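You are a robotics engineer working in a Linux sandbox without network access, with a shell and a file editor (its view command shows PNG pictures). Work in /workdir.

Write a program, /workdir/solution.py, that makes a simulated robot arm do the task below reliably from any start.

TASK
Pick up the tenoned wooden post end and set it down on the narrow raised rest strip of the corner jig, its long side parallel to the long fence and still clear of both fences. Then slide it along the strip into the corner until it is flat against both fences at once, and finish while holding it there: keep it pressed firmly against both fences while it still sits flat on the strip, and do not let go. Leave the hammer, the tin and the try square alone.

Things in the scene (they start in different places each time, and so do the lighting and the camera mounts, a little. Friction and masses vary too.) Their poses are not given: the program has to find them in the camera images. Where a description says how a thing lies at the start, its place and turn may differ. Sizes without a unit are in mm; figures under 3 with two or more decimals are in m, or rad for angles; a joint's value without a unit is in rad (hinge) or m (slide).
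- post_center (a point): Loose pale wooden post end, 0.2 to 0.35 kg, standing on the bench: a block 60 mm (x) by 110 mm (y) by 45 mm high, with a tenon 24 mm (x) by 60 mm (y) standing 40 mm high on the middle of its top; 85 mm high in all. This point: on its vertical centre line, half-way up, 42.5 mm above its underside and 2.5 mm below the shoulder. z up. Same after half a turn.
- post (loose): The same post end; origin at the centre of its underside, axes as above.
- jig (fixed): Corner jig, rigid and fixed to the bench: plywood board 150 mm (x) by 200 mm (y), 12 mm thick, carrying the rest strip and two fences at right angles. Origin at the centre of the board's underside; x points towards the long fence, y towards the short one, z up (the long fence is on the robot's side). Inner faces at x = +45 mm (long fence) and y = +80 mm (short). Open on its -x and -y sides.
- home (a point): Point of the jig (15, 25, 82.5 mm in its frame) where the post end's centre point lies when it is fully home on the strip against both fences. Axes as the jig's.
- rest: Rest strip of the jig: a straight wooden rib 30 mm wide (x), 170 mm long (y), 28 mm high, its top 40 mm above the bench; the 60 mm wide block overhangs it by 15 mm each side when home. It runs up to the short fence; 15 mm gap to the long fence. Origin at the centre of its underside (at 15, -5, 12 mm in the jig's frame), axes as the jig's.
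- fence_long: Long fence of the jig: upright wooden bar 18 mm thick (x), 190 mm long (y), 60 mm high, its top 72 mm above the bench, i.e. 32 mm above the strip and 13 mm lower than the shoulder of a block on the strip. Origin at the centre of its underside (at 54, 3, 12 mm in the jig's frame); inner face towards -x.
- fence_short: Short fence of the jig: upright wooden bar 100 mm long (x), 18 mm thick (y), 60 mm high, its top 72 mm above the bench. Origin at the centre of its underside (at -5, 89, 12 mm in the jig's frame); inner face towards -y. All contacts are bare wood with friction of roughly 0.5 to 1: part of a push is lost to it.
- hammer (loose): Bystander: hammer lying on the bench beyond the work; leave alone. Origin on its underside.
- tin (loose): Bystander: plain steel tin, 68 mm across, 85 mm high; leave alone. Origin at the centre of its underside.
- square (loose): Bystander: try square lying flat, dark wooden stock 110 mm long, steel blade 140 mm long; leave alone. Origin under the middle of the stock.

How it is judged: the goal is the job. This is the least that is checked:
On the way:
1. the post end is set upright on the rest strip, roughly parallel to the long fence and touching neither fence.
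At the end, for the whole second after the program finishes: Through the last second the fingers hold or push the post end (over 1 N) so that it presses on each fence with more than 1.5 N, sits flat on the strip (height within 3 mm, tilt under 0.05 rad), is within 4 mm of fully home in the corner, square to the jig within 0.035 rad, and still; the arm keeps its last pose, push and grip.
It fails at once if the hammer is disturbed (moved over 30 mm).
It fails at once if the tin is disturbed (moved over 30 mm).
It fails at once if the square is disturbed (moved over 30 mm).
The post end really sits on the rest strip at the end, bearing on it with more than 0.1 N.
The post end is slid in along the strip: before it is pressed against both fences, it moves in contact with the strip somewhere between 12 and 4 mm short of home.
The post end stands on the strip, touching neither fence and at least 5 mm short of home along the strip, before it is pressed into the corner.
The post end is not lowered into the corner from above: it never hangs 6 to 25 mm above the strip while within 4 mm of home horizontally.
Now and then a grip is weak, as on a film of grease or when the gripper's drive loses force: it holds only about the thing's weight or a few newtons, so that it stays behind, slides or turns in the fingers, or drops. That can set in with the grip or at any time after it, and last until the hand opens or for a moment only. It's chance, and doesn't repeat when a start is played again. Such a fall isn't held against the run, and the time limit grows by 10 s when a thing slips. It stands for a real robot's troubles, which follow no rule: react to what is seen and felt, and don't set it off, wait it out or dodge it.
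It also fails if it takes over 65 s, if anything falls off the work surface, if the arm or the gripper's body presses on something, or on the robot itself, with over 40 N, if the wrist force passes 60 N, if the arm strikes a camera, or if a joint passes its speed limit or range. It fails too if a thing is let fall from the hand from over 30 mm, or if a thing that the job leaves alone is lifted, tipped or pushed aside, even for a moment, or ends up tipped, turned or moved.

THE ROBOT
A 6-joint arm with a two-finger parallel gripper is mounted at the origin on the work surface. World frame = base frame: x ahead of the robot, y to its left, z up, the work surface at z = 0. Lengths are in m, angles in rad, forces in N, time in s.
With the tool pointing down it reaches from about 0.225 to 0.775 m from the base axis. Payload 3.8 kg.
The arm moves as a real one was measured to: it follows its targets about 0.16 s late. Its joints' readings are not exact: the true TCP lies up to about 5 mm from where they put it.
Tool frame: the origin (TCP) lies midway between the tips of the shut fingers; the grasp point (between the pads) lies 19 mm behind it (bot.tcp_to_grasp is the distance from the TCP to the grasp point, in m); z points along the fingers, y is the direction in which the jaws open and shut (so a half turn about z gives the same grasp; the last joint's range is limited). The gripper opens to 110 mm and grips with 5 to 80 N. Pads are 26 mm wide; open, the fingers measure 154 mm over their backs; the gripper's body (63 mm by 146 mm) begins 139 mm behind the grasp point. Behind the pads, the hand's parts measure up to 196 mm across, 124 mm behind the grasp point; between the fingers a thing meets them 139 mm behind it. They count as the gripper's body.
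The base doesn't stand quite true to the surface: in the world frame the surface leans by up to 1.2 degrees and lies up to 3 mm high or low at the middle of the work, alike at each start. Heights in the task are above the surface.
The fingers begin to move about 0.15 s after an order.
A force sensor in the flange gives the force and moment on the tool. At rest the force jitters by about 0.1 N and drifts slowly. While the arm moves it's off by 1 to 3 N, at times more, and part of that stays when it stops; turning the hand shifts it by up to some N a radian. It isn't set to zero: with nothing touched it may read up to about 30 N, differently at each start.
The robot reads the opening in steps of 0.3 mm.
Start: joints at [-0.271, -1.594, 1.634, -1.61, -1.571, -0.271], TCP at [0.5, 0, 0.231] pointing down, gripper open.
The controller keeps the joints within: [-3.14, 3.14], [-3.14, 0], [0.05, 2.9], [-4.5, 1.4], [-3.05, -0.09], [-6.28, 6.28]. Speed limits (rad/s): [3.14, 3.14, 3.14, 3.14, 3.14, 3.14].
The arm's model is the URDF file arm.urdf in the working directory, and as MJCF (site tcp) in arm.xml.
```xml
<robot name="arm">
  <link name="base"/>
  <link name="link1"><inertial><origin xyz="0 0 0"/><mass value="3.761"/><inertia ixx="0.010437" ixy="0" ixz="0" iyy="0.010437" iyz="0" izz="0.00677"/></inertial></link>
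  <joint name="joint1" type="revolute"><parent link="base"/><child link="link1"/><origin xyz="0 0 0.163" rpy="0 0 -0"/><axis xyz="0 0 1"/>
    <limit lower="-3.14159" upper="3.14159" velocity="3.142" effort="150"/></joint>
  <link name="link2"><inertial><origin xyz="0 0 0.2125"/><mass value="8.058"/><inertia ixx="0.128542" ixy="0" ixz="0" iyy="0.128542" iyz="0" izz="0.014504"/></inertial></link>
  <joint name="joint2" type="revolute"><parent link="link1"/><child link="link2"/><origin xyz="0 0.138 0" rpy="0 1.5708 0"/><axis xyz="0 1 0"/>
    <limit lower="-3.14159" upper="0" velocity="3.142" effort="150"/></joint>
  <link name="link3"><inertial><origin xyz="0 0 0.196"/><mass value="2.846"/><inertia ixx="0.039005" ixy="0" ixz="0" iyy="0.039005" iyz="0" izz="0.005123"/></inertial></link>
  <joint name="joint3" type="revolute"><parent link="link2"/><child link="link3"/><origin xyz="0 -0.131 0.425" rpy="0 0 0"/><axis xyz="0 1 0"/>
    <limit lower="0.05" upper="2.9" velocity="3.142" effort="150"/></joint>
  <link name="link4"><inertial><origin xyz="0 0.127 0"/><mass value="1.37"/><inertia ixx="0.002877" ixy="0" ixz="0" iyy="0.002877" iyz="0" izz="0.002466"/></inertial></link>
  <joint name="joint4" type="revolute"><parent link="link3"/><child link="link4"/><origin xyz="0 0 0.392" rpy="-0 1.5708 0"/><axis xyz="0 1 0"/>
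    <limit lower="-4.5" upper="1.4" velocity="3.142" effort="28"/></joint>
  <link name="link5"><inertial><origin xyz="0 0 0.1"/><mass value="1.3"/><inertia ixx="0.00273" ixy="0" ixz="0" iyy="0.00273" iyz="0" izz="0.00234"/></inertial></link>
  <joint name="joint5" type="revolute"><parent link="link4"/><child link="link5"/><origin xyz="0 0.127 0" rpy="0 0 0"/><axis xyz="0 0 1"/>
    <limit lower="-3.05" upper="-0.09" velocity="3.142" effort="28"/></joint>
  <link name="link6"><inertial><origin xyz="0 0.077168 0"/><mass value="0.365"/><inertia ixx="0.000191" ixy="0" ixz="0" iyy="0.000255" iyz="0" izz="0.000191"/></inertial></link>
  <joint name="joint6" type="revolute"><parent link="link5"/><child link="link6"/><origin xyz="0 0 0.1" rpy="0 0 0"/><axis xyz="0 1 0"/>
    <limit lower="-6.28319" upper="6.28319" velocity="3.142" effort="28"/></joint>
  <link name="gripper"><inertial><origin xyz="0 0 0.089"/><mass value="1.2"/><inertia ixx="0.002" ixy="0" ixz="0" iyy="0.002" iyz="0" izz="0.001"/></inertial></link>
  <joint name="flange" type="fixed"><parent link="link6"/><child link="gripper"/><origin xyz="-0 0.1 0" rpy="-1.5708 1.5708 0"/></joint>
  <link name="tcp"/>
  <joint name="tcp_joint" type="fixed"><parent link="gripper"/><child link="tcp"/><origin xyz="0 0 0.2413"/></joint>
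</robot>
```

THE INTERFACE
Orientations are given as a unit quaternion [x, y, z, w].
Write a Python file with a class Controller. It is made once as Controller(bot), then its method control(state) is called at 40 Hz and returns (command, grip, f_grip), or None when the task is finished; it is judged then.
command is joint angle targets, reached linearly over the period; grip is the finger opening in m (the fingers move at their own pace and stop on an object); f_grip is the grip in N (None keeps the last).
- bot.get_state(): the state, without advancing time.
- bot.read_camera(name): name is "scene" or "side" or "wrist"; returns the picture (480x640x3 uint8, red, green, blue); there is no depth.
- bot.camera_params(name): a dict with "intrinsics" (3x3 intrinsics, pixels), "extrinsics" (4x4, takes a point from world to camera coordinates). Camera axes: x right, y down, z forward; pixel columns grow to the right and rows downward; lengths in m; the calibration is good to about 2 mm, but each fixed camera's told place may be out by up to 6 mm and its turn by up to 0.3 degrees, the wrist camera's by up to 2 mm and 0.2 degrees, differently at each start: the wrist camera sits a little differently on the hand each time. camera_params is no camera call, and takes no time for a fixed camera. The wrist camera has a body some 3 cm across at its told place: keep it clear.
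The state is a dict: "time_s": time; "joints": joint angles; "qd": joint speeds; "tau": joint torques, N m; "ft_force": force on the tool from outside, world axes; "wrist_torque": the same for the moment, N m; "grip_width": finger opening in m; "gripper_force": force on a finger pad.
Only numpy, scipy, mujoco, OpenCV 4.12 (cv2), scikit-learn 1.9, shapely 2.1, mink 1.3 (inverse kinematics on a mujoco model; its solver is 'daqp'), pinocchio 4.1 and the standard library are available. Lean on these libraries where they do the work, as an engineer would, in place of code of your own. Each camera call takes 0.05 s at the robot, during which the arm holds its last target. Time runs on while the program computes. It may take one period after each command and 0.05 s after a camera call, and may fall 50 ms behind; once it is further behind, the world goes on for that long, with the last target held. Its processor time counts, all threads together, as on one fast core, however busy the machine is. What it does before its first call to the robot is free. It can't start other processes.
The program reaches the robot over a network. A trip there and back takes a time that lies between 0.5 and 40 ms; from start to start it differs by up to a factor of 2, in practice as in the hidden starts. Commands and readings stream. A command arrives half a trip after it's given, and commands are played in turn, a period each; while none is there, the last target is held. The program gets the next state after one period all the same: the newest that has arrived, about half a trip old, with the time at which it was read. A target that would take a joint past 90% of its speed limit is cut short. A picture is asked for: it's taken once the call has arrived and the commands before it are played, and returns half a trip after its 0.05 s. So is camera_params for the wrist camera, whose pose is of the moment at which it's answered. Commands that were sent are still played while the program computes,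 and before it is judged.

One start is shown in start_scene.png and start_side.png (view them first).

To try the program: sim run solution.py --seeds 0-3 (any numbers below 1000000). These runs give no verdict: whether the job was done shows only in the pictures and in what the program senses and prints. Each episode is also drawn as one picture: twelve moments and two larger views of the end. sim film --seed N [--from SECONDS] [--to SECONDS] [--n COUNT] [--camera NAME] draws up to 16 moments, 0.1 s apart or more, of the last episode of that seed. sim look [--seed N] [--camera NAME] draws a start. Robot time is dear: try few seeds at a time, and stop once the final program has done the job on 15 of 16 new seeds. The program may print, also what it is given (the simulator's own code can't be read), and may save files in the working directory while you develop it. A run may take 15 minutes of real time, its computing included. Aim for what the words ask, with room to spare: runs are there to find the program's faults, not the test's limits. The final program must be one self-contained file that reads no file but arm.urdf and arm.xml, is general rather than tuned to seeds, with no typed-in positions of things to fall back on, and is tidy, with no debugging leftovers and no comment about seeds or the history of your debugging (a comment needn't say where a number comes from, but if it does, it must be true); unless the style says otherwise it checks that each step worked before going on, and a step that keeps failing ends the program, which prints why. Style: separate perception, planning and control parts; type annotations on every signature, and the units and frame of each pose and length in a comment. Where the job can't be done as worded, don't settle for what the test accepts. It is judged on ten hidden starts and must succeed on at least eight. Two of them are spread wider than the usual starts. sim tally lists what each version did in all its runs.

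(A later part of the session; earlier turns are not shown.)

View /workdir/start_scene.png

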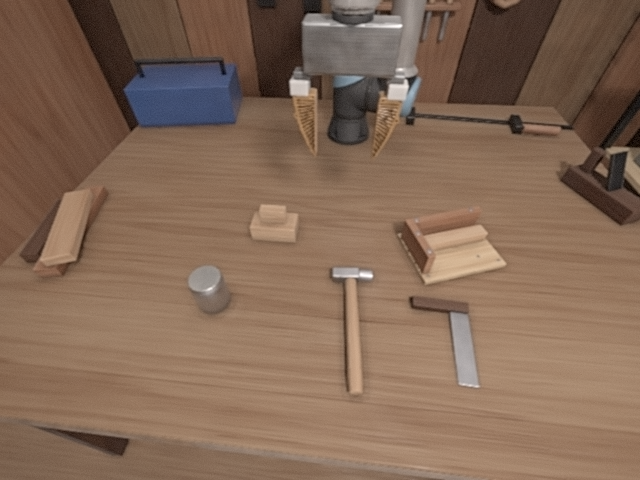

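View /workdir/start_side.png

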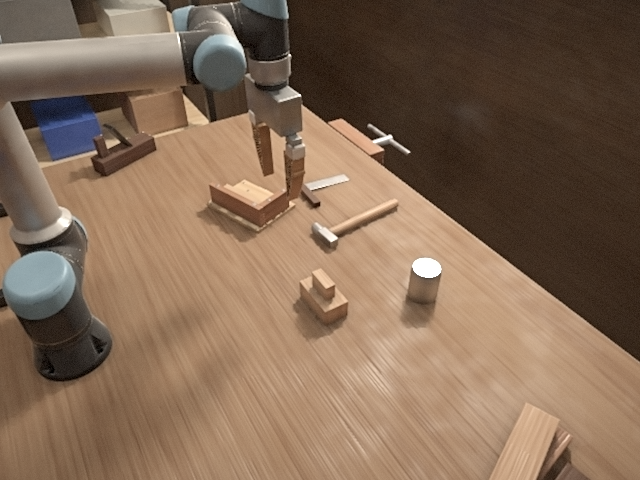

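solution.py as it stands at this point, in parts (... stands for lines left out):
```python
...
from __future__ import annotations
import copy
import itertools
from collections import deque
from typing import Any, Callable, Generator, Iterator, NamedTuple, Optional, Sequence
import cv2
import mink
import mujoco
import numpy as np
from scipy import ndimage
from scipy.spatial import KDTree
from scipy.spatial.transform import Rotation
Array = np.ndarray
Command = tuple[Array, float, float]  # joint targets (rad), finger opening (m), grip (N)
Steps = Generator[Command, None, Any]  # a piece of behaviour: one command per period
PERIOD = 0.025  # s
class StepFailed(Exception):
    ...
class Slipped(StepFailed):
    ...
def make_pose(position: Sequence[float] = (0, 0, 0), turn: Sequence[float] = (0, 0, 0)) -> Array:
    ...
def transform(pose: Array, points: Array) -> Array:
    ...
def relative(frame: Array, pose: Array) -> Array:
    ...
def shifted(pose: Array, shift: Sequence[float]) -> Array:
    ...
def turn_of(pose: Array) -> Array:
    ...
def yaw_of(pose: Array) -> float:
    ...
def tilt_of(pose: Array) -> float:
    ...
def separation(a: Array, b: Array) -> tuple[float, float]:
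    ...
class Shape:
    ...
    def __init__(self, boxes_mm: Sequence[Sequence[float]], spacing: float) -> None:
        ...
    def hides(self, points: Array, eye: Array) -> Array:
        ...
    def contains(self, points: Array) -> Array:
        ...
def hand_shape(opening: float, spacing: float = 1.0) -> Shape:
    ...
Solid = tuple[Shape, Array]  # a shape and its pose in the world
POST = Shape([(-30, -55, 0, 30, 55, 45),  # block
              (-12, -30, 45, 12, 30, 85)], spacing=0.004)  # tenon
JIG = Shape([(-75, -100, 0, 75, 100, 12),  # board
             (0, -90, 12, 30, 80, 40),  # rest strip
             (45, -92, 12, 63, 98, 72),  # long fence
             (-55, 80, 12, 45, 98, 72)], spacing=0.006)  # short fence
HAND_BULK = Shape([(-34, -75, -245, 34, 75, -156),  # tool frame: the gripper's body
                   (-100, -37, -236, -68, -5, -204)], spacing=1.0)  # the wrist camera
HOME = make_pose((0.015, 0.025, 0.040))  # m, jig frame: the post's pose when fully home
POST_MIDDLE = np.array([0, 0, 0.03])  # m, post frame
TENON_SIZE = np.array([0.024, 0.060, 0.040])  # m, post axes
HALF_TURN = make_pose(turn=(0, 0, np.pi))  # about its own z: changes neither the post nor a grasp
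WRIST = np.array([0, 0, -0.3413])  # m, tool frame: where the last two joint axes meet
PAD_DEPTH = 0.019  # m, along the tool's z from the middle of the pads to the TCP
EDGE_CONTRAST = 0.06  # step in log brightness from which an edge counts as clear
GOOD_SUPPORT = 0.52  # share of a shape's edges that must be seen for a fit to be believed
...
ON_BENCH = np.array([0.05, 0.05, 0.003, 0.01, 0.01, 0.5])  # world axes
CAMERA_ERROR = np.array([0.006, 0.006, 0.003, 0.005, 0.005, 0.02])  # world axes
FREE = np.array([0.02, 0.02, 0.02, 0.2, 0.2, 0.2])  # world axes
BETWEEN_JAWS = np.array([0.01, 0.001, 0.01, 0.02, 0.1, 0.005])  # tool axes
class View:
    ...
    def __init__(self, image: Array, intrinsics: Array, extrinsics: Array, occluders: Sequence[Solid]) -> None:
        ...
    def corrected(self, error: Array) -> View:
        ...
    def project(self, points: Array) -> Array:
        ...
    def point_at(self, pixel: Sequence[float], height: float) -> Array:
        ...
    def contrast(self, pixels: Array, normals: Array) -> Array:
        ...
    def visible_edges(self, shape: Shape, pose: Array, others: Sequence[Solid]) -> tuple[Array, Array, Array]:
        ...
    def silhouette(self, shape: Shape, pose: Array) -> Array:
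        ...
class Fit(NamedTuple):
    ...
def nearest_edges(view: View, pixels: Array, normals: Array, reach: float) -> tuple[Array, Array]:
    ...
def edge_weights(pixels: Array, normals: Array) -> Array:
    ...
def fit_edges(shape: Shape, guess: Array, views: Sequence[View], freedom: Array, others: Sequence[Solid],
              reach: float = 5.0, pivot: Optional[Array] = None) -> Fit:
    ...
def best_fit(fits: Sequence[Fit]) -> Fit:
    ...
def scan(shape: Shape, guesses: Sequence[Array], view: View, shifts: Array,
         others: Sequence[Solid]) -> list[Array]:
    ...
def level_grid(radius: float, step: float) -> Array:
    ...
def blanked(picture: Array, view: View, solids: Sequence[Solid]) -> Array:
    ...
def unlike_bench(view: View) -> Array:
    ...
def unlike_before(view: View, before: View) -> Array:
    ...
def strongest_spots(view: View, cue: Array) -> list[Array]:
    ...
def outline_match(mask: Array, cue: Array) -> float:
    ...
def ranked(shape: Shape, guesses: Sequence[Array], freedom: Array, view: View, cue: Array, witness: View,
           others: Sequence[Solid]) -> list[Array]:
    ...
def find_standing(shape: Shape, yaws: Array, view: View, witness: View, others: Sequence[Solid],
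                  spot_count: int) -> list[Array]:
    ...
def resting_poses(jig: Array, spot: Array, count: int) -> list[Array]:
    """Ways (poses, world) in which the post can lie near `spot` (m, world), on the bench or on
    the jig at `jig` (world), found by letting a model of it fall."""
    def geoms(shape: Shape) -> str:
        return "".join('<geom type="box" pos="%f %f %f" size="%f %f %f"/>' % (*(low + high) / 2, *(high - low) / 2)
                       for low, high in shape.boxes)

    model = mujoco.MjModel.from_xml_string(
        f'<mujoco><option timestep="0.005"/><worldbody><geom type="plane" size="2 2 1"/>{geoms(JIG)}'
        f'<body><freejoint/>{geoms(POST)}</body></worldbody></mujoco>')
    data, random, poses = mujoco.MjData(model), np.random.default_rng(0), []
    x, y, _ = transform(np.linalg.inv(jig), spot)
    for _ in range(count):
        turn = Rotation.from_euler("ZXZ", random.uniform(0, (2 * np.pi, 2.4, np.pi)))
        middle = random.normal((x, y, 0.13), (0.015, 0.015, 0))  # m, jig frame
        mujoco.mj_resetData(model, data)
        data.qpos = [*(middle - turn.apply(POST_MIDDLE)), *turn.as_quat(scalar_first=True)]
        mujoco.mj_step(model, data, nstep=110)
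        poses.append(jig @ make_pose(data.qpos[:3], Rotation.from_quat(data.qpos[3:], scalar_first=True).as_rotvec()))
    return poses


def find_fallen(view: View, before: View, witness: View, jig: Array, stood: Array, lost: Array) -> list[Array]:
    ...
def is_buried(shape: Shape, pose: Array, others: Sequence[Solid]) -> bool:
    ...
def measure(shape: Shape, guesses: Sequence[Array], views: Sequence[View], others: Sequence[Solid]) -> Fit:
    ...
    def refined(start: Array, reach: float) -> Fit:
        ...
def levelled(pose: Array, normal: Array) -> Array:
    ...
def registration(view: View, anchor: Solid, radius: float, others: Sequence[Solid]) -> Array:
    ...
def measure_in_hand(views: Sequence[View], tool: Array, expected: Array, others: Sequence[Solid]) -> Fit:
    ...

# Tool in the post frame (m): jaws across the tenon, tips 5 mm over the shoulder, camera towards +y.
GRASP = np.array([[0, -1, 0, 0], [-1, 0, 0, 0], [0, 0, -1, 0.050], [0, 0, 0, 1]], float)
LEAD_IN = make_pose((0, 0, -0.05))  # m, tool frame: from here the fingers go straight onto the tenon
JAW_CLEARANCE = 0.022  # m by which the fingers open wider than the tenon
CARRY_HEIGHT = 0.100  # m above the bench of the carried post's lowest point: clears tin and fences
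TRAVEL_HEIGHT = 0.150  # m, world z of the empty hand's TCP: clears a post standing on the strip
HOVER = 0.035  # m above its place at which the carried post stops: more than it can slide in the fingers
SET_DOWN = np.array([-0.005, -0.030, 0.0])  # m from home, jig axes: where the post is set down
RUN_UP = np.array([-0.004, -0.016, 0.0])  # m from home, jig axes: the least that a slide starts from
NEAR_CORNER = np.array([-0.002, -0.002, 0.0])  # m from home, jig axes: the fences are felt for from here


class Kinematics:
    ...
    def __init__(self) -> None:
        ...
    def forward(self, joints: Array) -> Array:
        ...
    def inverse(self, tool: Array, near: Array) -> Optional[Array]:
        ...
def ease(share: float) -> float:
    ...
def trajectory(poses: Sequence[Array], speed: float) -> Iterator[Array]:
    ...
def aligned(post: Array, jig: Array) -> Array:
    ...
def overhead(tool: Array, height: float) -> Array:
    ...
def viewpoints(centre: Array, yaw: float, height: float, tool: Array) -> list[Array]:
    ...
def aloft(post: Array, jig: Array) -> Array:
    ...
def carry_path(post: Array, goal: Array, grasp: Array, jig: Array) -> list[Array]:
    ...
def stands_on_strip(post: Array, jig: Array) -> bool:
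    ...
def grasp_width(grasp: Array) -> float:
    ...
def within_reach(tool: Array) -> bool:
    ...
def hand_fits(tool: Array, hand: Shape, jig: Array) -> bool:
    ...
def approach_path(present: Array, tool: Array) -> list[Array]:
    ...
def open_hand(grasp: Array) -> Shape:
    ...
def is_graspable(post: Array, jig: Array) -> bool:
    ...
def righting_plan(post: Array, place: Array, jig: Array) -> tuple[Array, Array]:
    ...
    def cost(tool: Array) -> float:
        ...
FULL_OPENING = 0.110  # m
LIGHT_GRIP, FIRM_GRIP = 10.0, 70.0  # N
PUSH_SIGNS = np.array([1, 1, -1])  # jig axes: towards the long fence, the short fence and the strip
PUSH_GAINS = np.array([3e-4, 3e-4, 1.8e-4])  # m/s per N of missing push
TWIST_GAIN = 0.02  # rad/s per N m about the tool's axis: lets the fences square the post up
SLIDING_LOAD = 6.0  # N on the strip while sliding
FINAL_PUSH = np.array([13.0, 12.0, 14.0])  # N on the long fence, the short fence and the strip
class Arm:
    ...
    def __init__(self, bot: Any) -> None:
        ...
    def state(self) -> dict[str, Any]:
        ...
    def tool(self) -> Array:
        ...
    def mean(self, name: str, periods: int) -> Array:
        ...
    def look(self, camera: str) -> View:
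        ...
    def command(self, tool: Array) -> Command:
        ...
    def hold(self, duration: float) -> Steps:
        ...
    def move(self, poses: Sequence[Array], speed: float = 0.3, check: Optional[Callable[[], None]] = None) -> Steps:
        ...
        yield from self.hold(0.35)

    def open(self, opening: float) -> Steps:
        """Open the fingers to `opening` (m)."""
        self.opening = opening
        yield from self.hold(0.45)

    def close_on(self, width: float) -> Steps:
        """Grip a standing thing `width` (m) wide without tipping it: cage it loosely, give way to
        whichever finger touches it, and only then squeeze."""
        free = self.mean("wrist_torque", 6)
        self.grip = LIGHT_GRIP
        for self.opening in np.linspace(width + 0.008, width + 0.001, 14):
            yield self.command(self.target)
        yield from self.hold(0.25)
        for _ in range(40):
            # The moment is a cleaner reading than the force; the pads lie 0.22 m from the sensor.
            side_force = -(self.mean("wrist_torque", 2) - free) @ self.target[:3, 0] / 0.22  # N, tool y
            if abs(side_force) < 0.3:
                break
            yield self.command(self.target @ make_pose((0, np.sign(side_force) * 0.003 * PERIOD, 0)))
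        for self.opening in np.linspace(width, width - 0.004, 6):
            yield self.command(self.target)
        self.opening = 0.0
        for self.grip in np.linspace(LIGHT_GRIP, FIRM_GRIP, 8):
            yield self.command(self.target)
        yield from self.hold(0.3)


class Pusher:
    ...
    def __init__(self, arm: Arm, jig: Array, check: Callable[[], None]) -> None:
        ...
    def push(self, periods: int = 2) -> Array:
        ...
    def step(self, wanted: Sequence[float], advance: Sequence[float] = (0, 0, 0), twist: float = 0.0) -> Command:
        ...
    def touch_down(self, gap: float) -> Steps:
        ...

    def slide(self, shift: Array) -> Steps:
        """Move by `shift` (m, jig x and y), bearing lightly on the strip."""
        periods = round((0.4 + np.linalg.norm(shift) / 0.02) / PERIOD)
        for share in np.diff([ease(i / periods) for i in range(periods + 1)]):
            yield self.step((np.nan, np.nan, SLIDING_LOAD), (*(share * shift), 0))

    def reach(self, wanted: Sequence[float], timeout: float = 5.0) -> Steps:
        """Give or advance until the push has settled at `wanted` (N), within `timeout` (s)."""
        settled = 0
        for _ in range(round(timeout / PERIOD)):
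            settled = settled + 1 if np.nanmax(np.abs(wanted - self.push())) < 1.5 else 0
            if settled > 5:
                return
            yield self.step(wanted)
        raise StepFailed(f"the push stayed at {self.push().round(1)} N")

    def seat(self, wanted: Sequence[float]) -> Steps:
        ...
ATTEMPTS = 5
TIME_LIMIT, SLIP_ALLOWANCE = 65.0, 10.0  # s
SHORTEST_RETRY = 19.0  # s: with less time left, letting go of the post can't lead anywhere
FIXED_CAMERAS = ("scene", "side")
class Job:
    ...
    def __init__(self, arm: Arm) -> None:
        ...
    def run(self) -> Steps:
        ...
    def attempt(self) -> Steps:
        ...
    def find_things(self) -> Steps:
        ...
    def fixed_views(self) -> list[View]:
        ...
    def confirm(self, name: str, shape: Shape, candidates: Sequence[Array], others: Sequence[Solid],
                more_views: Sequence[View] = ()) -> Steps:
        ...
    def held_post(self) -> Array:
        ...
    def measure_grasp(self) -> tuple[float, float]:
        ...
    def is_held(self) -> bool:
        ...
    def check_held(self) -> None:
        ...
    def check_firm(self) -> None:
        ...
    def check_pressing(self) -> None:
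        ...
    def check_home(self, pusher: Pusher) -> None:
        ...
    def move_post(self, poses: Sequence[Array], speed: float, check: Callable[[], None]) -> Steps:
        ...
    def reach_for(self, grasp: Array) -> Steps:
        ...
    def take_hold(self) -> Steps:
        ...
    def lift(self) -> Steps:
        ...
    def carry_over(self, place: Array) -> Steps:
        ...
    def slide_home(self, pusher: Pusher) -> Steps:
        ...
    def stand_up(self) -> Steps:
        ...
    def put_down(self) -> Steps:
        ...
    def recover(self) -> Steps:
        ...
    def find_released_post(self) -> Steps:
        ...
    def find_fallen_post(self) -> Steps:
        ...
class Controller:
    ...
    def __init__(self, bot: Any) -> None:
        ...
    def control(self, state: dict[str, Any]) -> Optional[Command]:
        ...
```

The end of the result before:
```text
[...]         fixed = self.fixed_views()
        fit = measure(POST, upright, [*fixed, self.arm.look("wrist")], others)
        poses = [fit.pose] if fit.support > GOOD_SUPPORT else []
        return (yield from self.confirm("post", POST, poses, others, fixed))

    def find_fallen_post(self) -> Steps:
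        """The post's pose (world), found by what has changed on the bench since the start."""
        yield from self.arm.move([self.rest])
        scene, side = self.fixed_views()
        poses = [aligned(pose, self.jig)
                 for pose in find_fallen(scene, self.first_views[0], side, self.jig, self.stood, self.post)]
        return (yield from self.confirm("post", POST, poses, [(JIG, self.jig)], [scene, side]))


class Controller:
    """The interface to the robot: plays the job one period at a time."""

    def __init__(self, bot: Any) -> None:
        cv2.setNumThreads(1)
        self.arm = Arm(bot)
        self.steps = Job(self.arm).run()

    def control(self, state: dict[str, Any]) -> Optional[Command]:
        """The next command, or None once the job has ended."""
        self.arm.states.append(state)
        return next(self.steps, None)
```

```bash
cd /workdir; python3 - <<'E'
exec(open('dev/ed.py').read())
rep("timeout: float = 5.0","timeout: float = 7.0")
rep('''        self.grip = LIGHT_GRIP
        for self.opening in np.linspace(width + 0.008, width + 0.001, 14):
            yield self.command(self.target)
''','''        self.opening, self.grip = width + 0.008, LIGHT_GRIP
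        yield from self.ramp_fingers(width + 0.001, LIGHT_GRIP, 0.35)
''')
between("        for self.opening in np.linspace(width, ","        yield from self.hold(0.3)",'''        yield from self.ramp_fingers(width - 0.004, LIGHT_GRIP, 0.175)
        self.opening = 0.0
        yield from self.ramp_fingers(0.0, FIRM_GRIP, 0.2)
''')
rep("    def close_on",'''    def ramp_fingers(self, opening: float, grip: float, duration: float) -> Steps:
        """Change evenly to `opening` (m) and `grip` (N) over `duration` (s)."""
        for setting in np.linspace((self.opening, self.grip), (opening, grip), round(duration / PERIOD)):
            self.opening, self.grip = setting.tolist()
            yield self.command(self.target)

    def close_on''')
rep('''    def geoms(shape: Shape) -> str:
''','''    def geoms(shape: Shape) -> str:
        """The shape's boxes as MJCF (m, own frame)."""
''')
rep("hover: more","hover: more") if False else None
rep("stops: more than it can slide in the fingers","stops: as far as it can slide in the fingers")
save()
E
sim run solution.py --seeds 100-103
```

```text
seed 100: ran (30.12 s, 3.67 s of it while the program computed)
  peaks (forces smoothed over 0.04 s; joint_speed as a share of its limit): {'wrist_N': 20.37, 'joint_speed': 0.63}
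  printed:
    Done: the post is seen 0.9 mm and 0.010 rad from home; the push on the long fence, short fence and strip is [12.8 11.8 13.8] N.
seed 101: ran (29.37 s, 3.58 s of it while the program computed)
  peaks (forces smoothed over 0.04 s; joint_speed as a share of its limit): {'wrist_N': 21.24, 'joint_speed': 0.57}
  printed:
    Done: the post is seen 0.2 mm and 0.013 rad from home; the push on the long fence, short fence and strip is [12.7 12.  13.7] N.
seed 102: ran (31.27 s, 3.43 s of it while the program computed)
  peaks (forces smoothed over 0.04 s; joint_speed as a share of its limit): {'wrist_N': 20.47, 'joint_speed': 0.63}
  printed:
    Done: the post is seen 0.8 mm and 0.012 rad from home; the push on the long fence, short fence and strip is [12.5 12.1 13.4] N.
seed 103: ran (31.17 s, 3.28 s of it while the program computed)
  peaks (forces smoothed over 0.04 s; joint_speed as a share of its limit): {'wrist_N': 21.5, 'joint_speed': 0.3}
  printed:
    Done: the post is seen 1.0 mm and 0.014 rad from home; the push on the long fence, short fence and strip is [12.9 12.3 13.9] N.
seed 100 drawn, picture: /workdir/pics/film_30_100.png
seed 101 drawn, picture: /workdir/pics/film_30_101.png
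seed 102 drawn, picture: /workdir/pics/film_30_102.png
seed 103 drawn, picture: /workdir/pics/film_30_103.png
4 run
```

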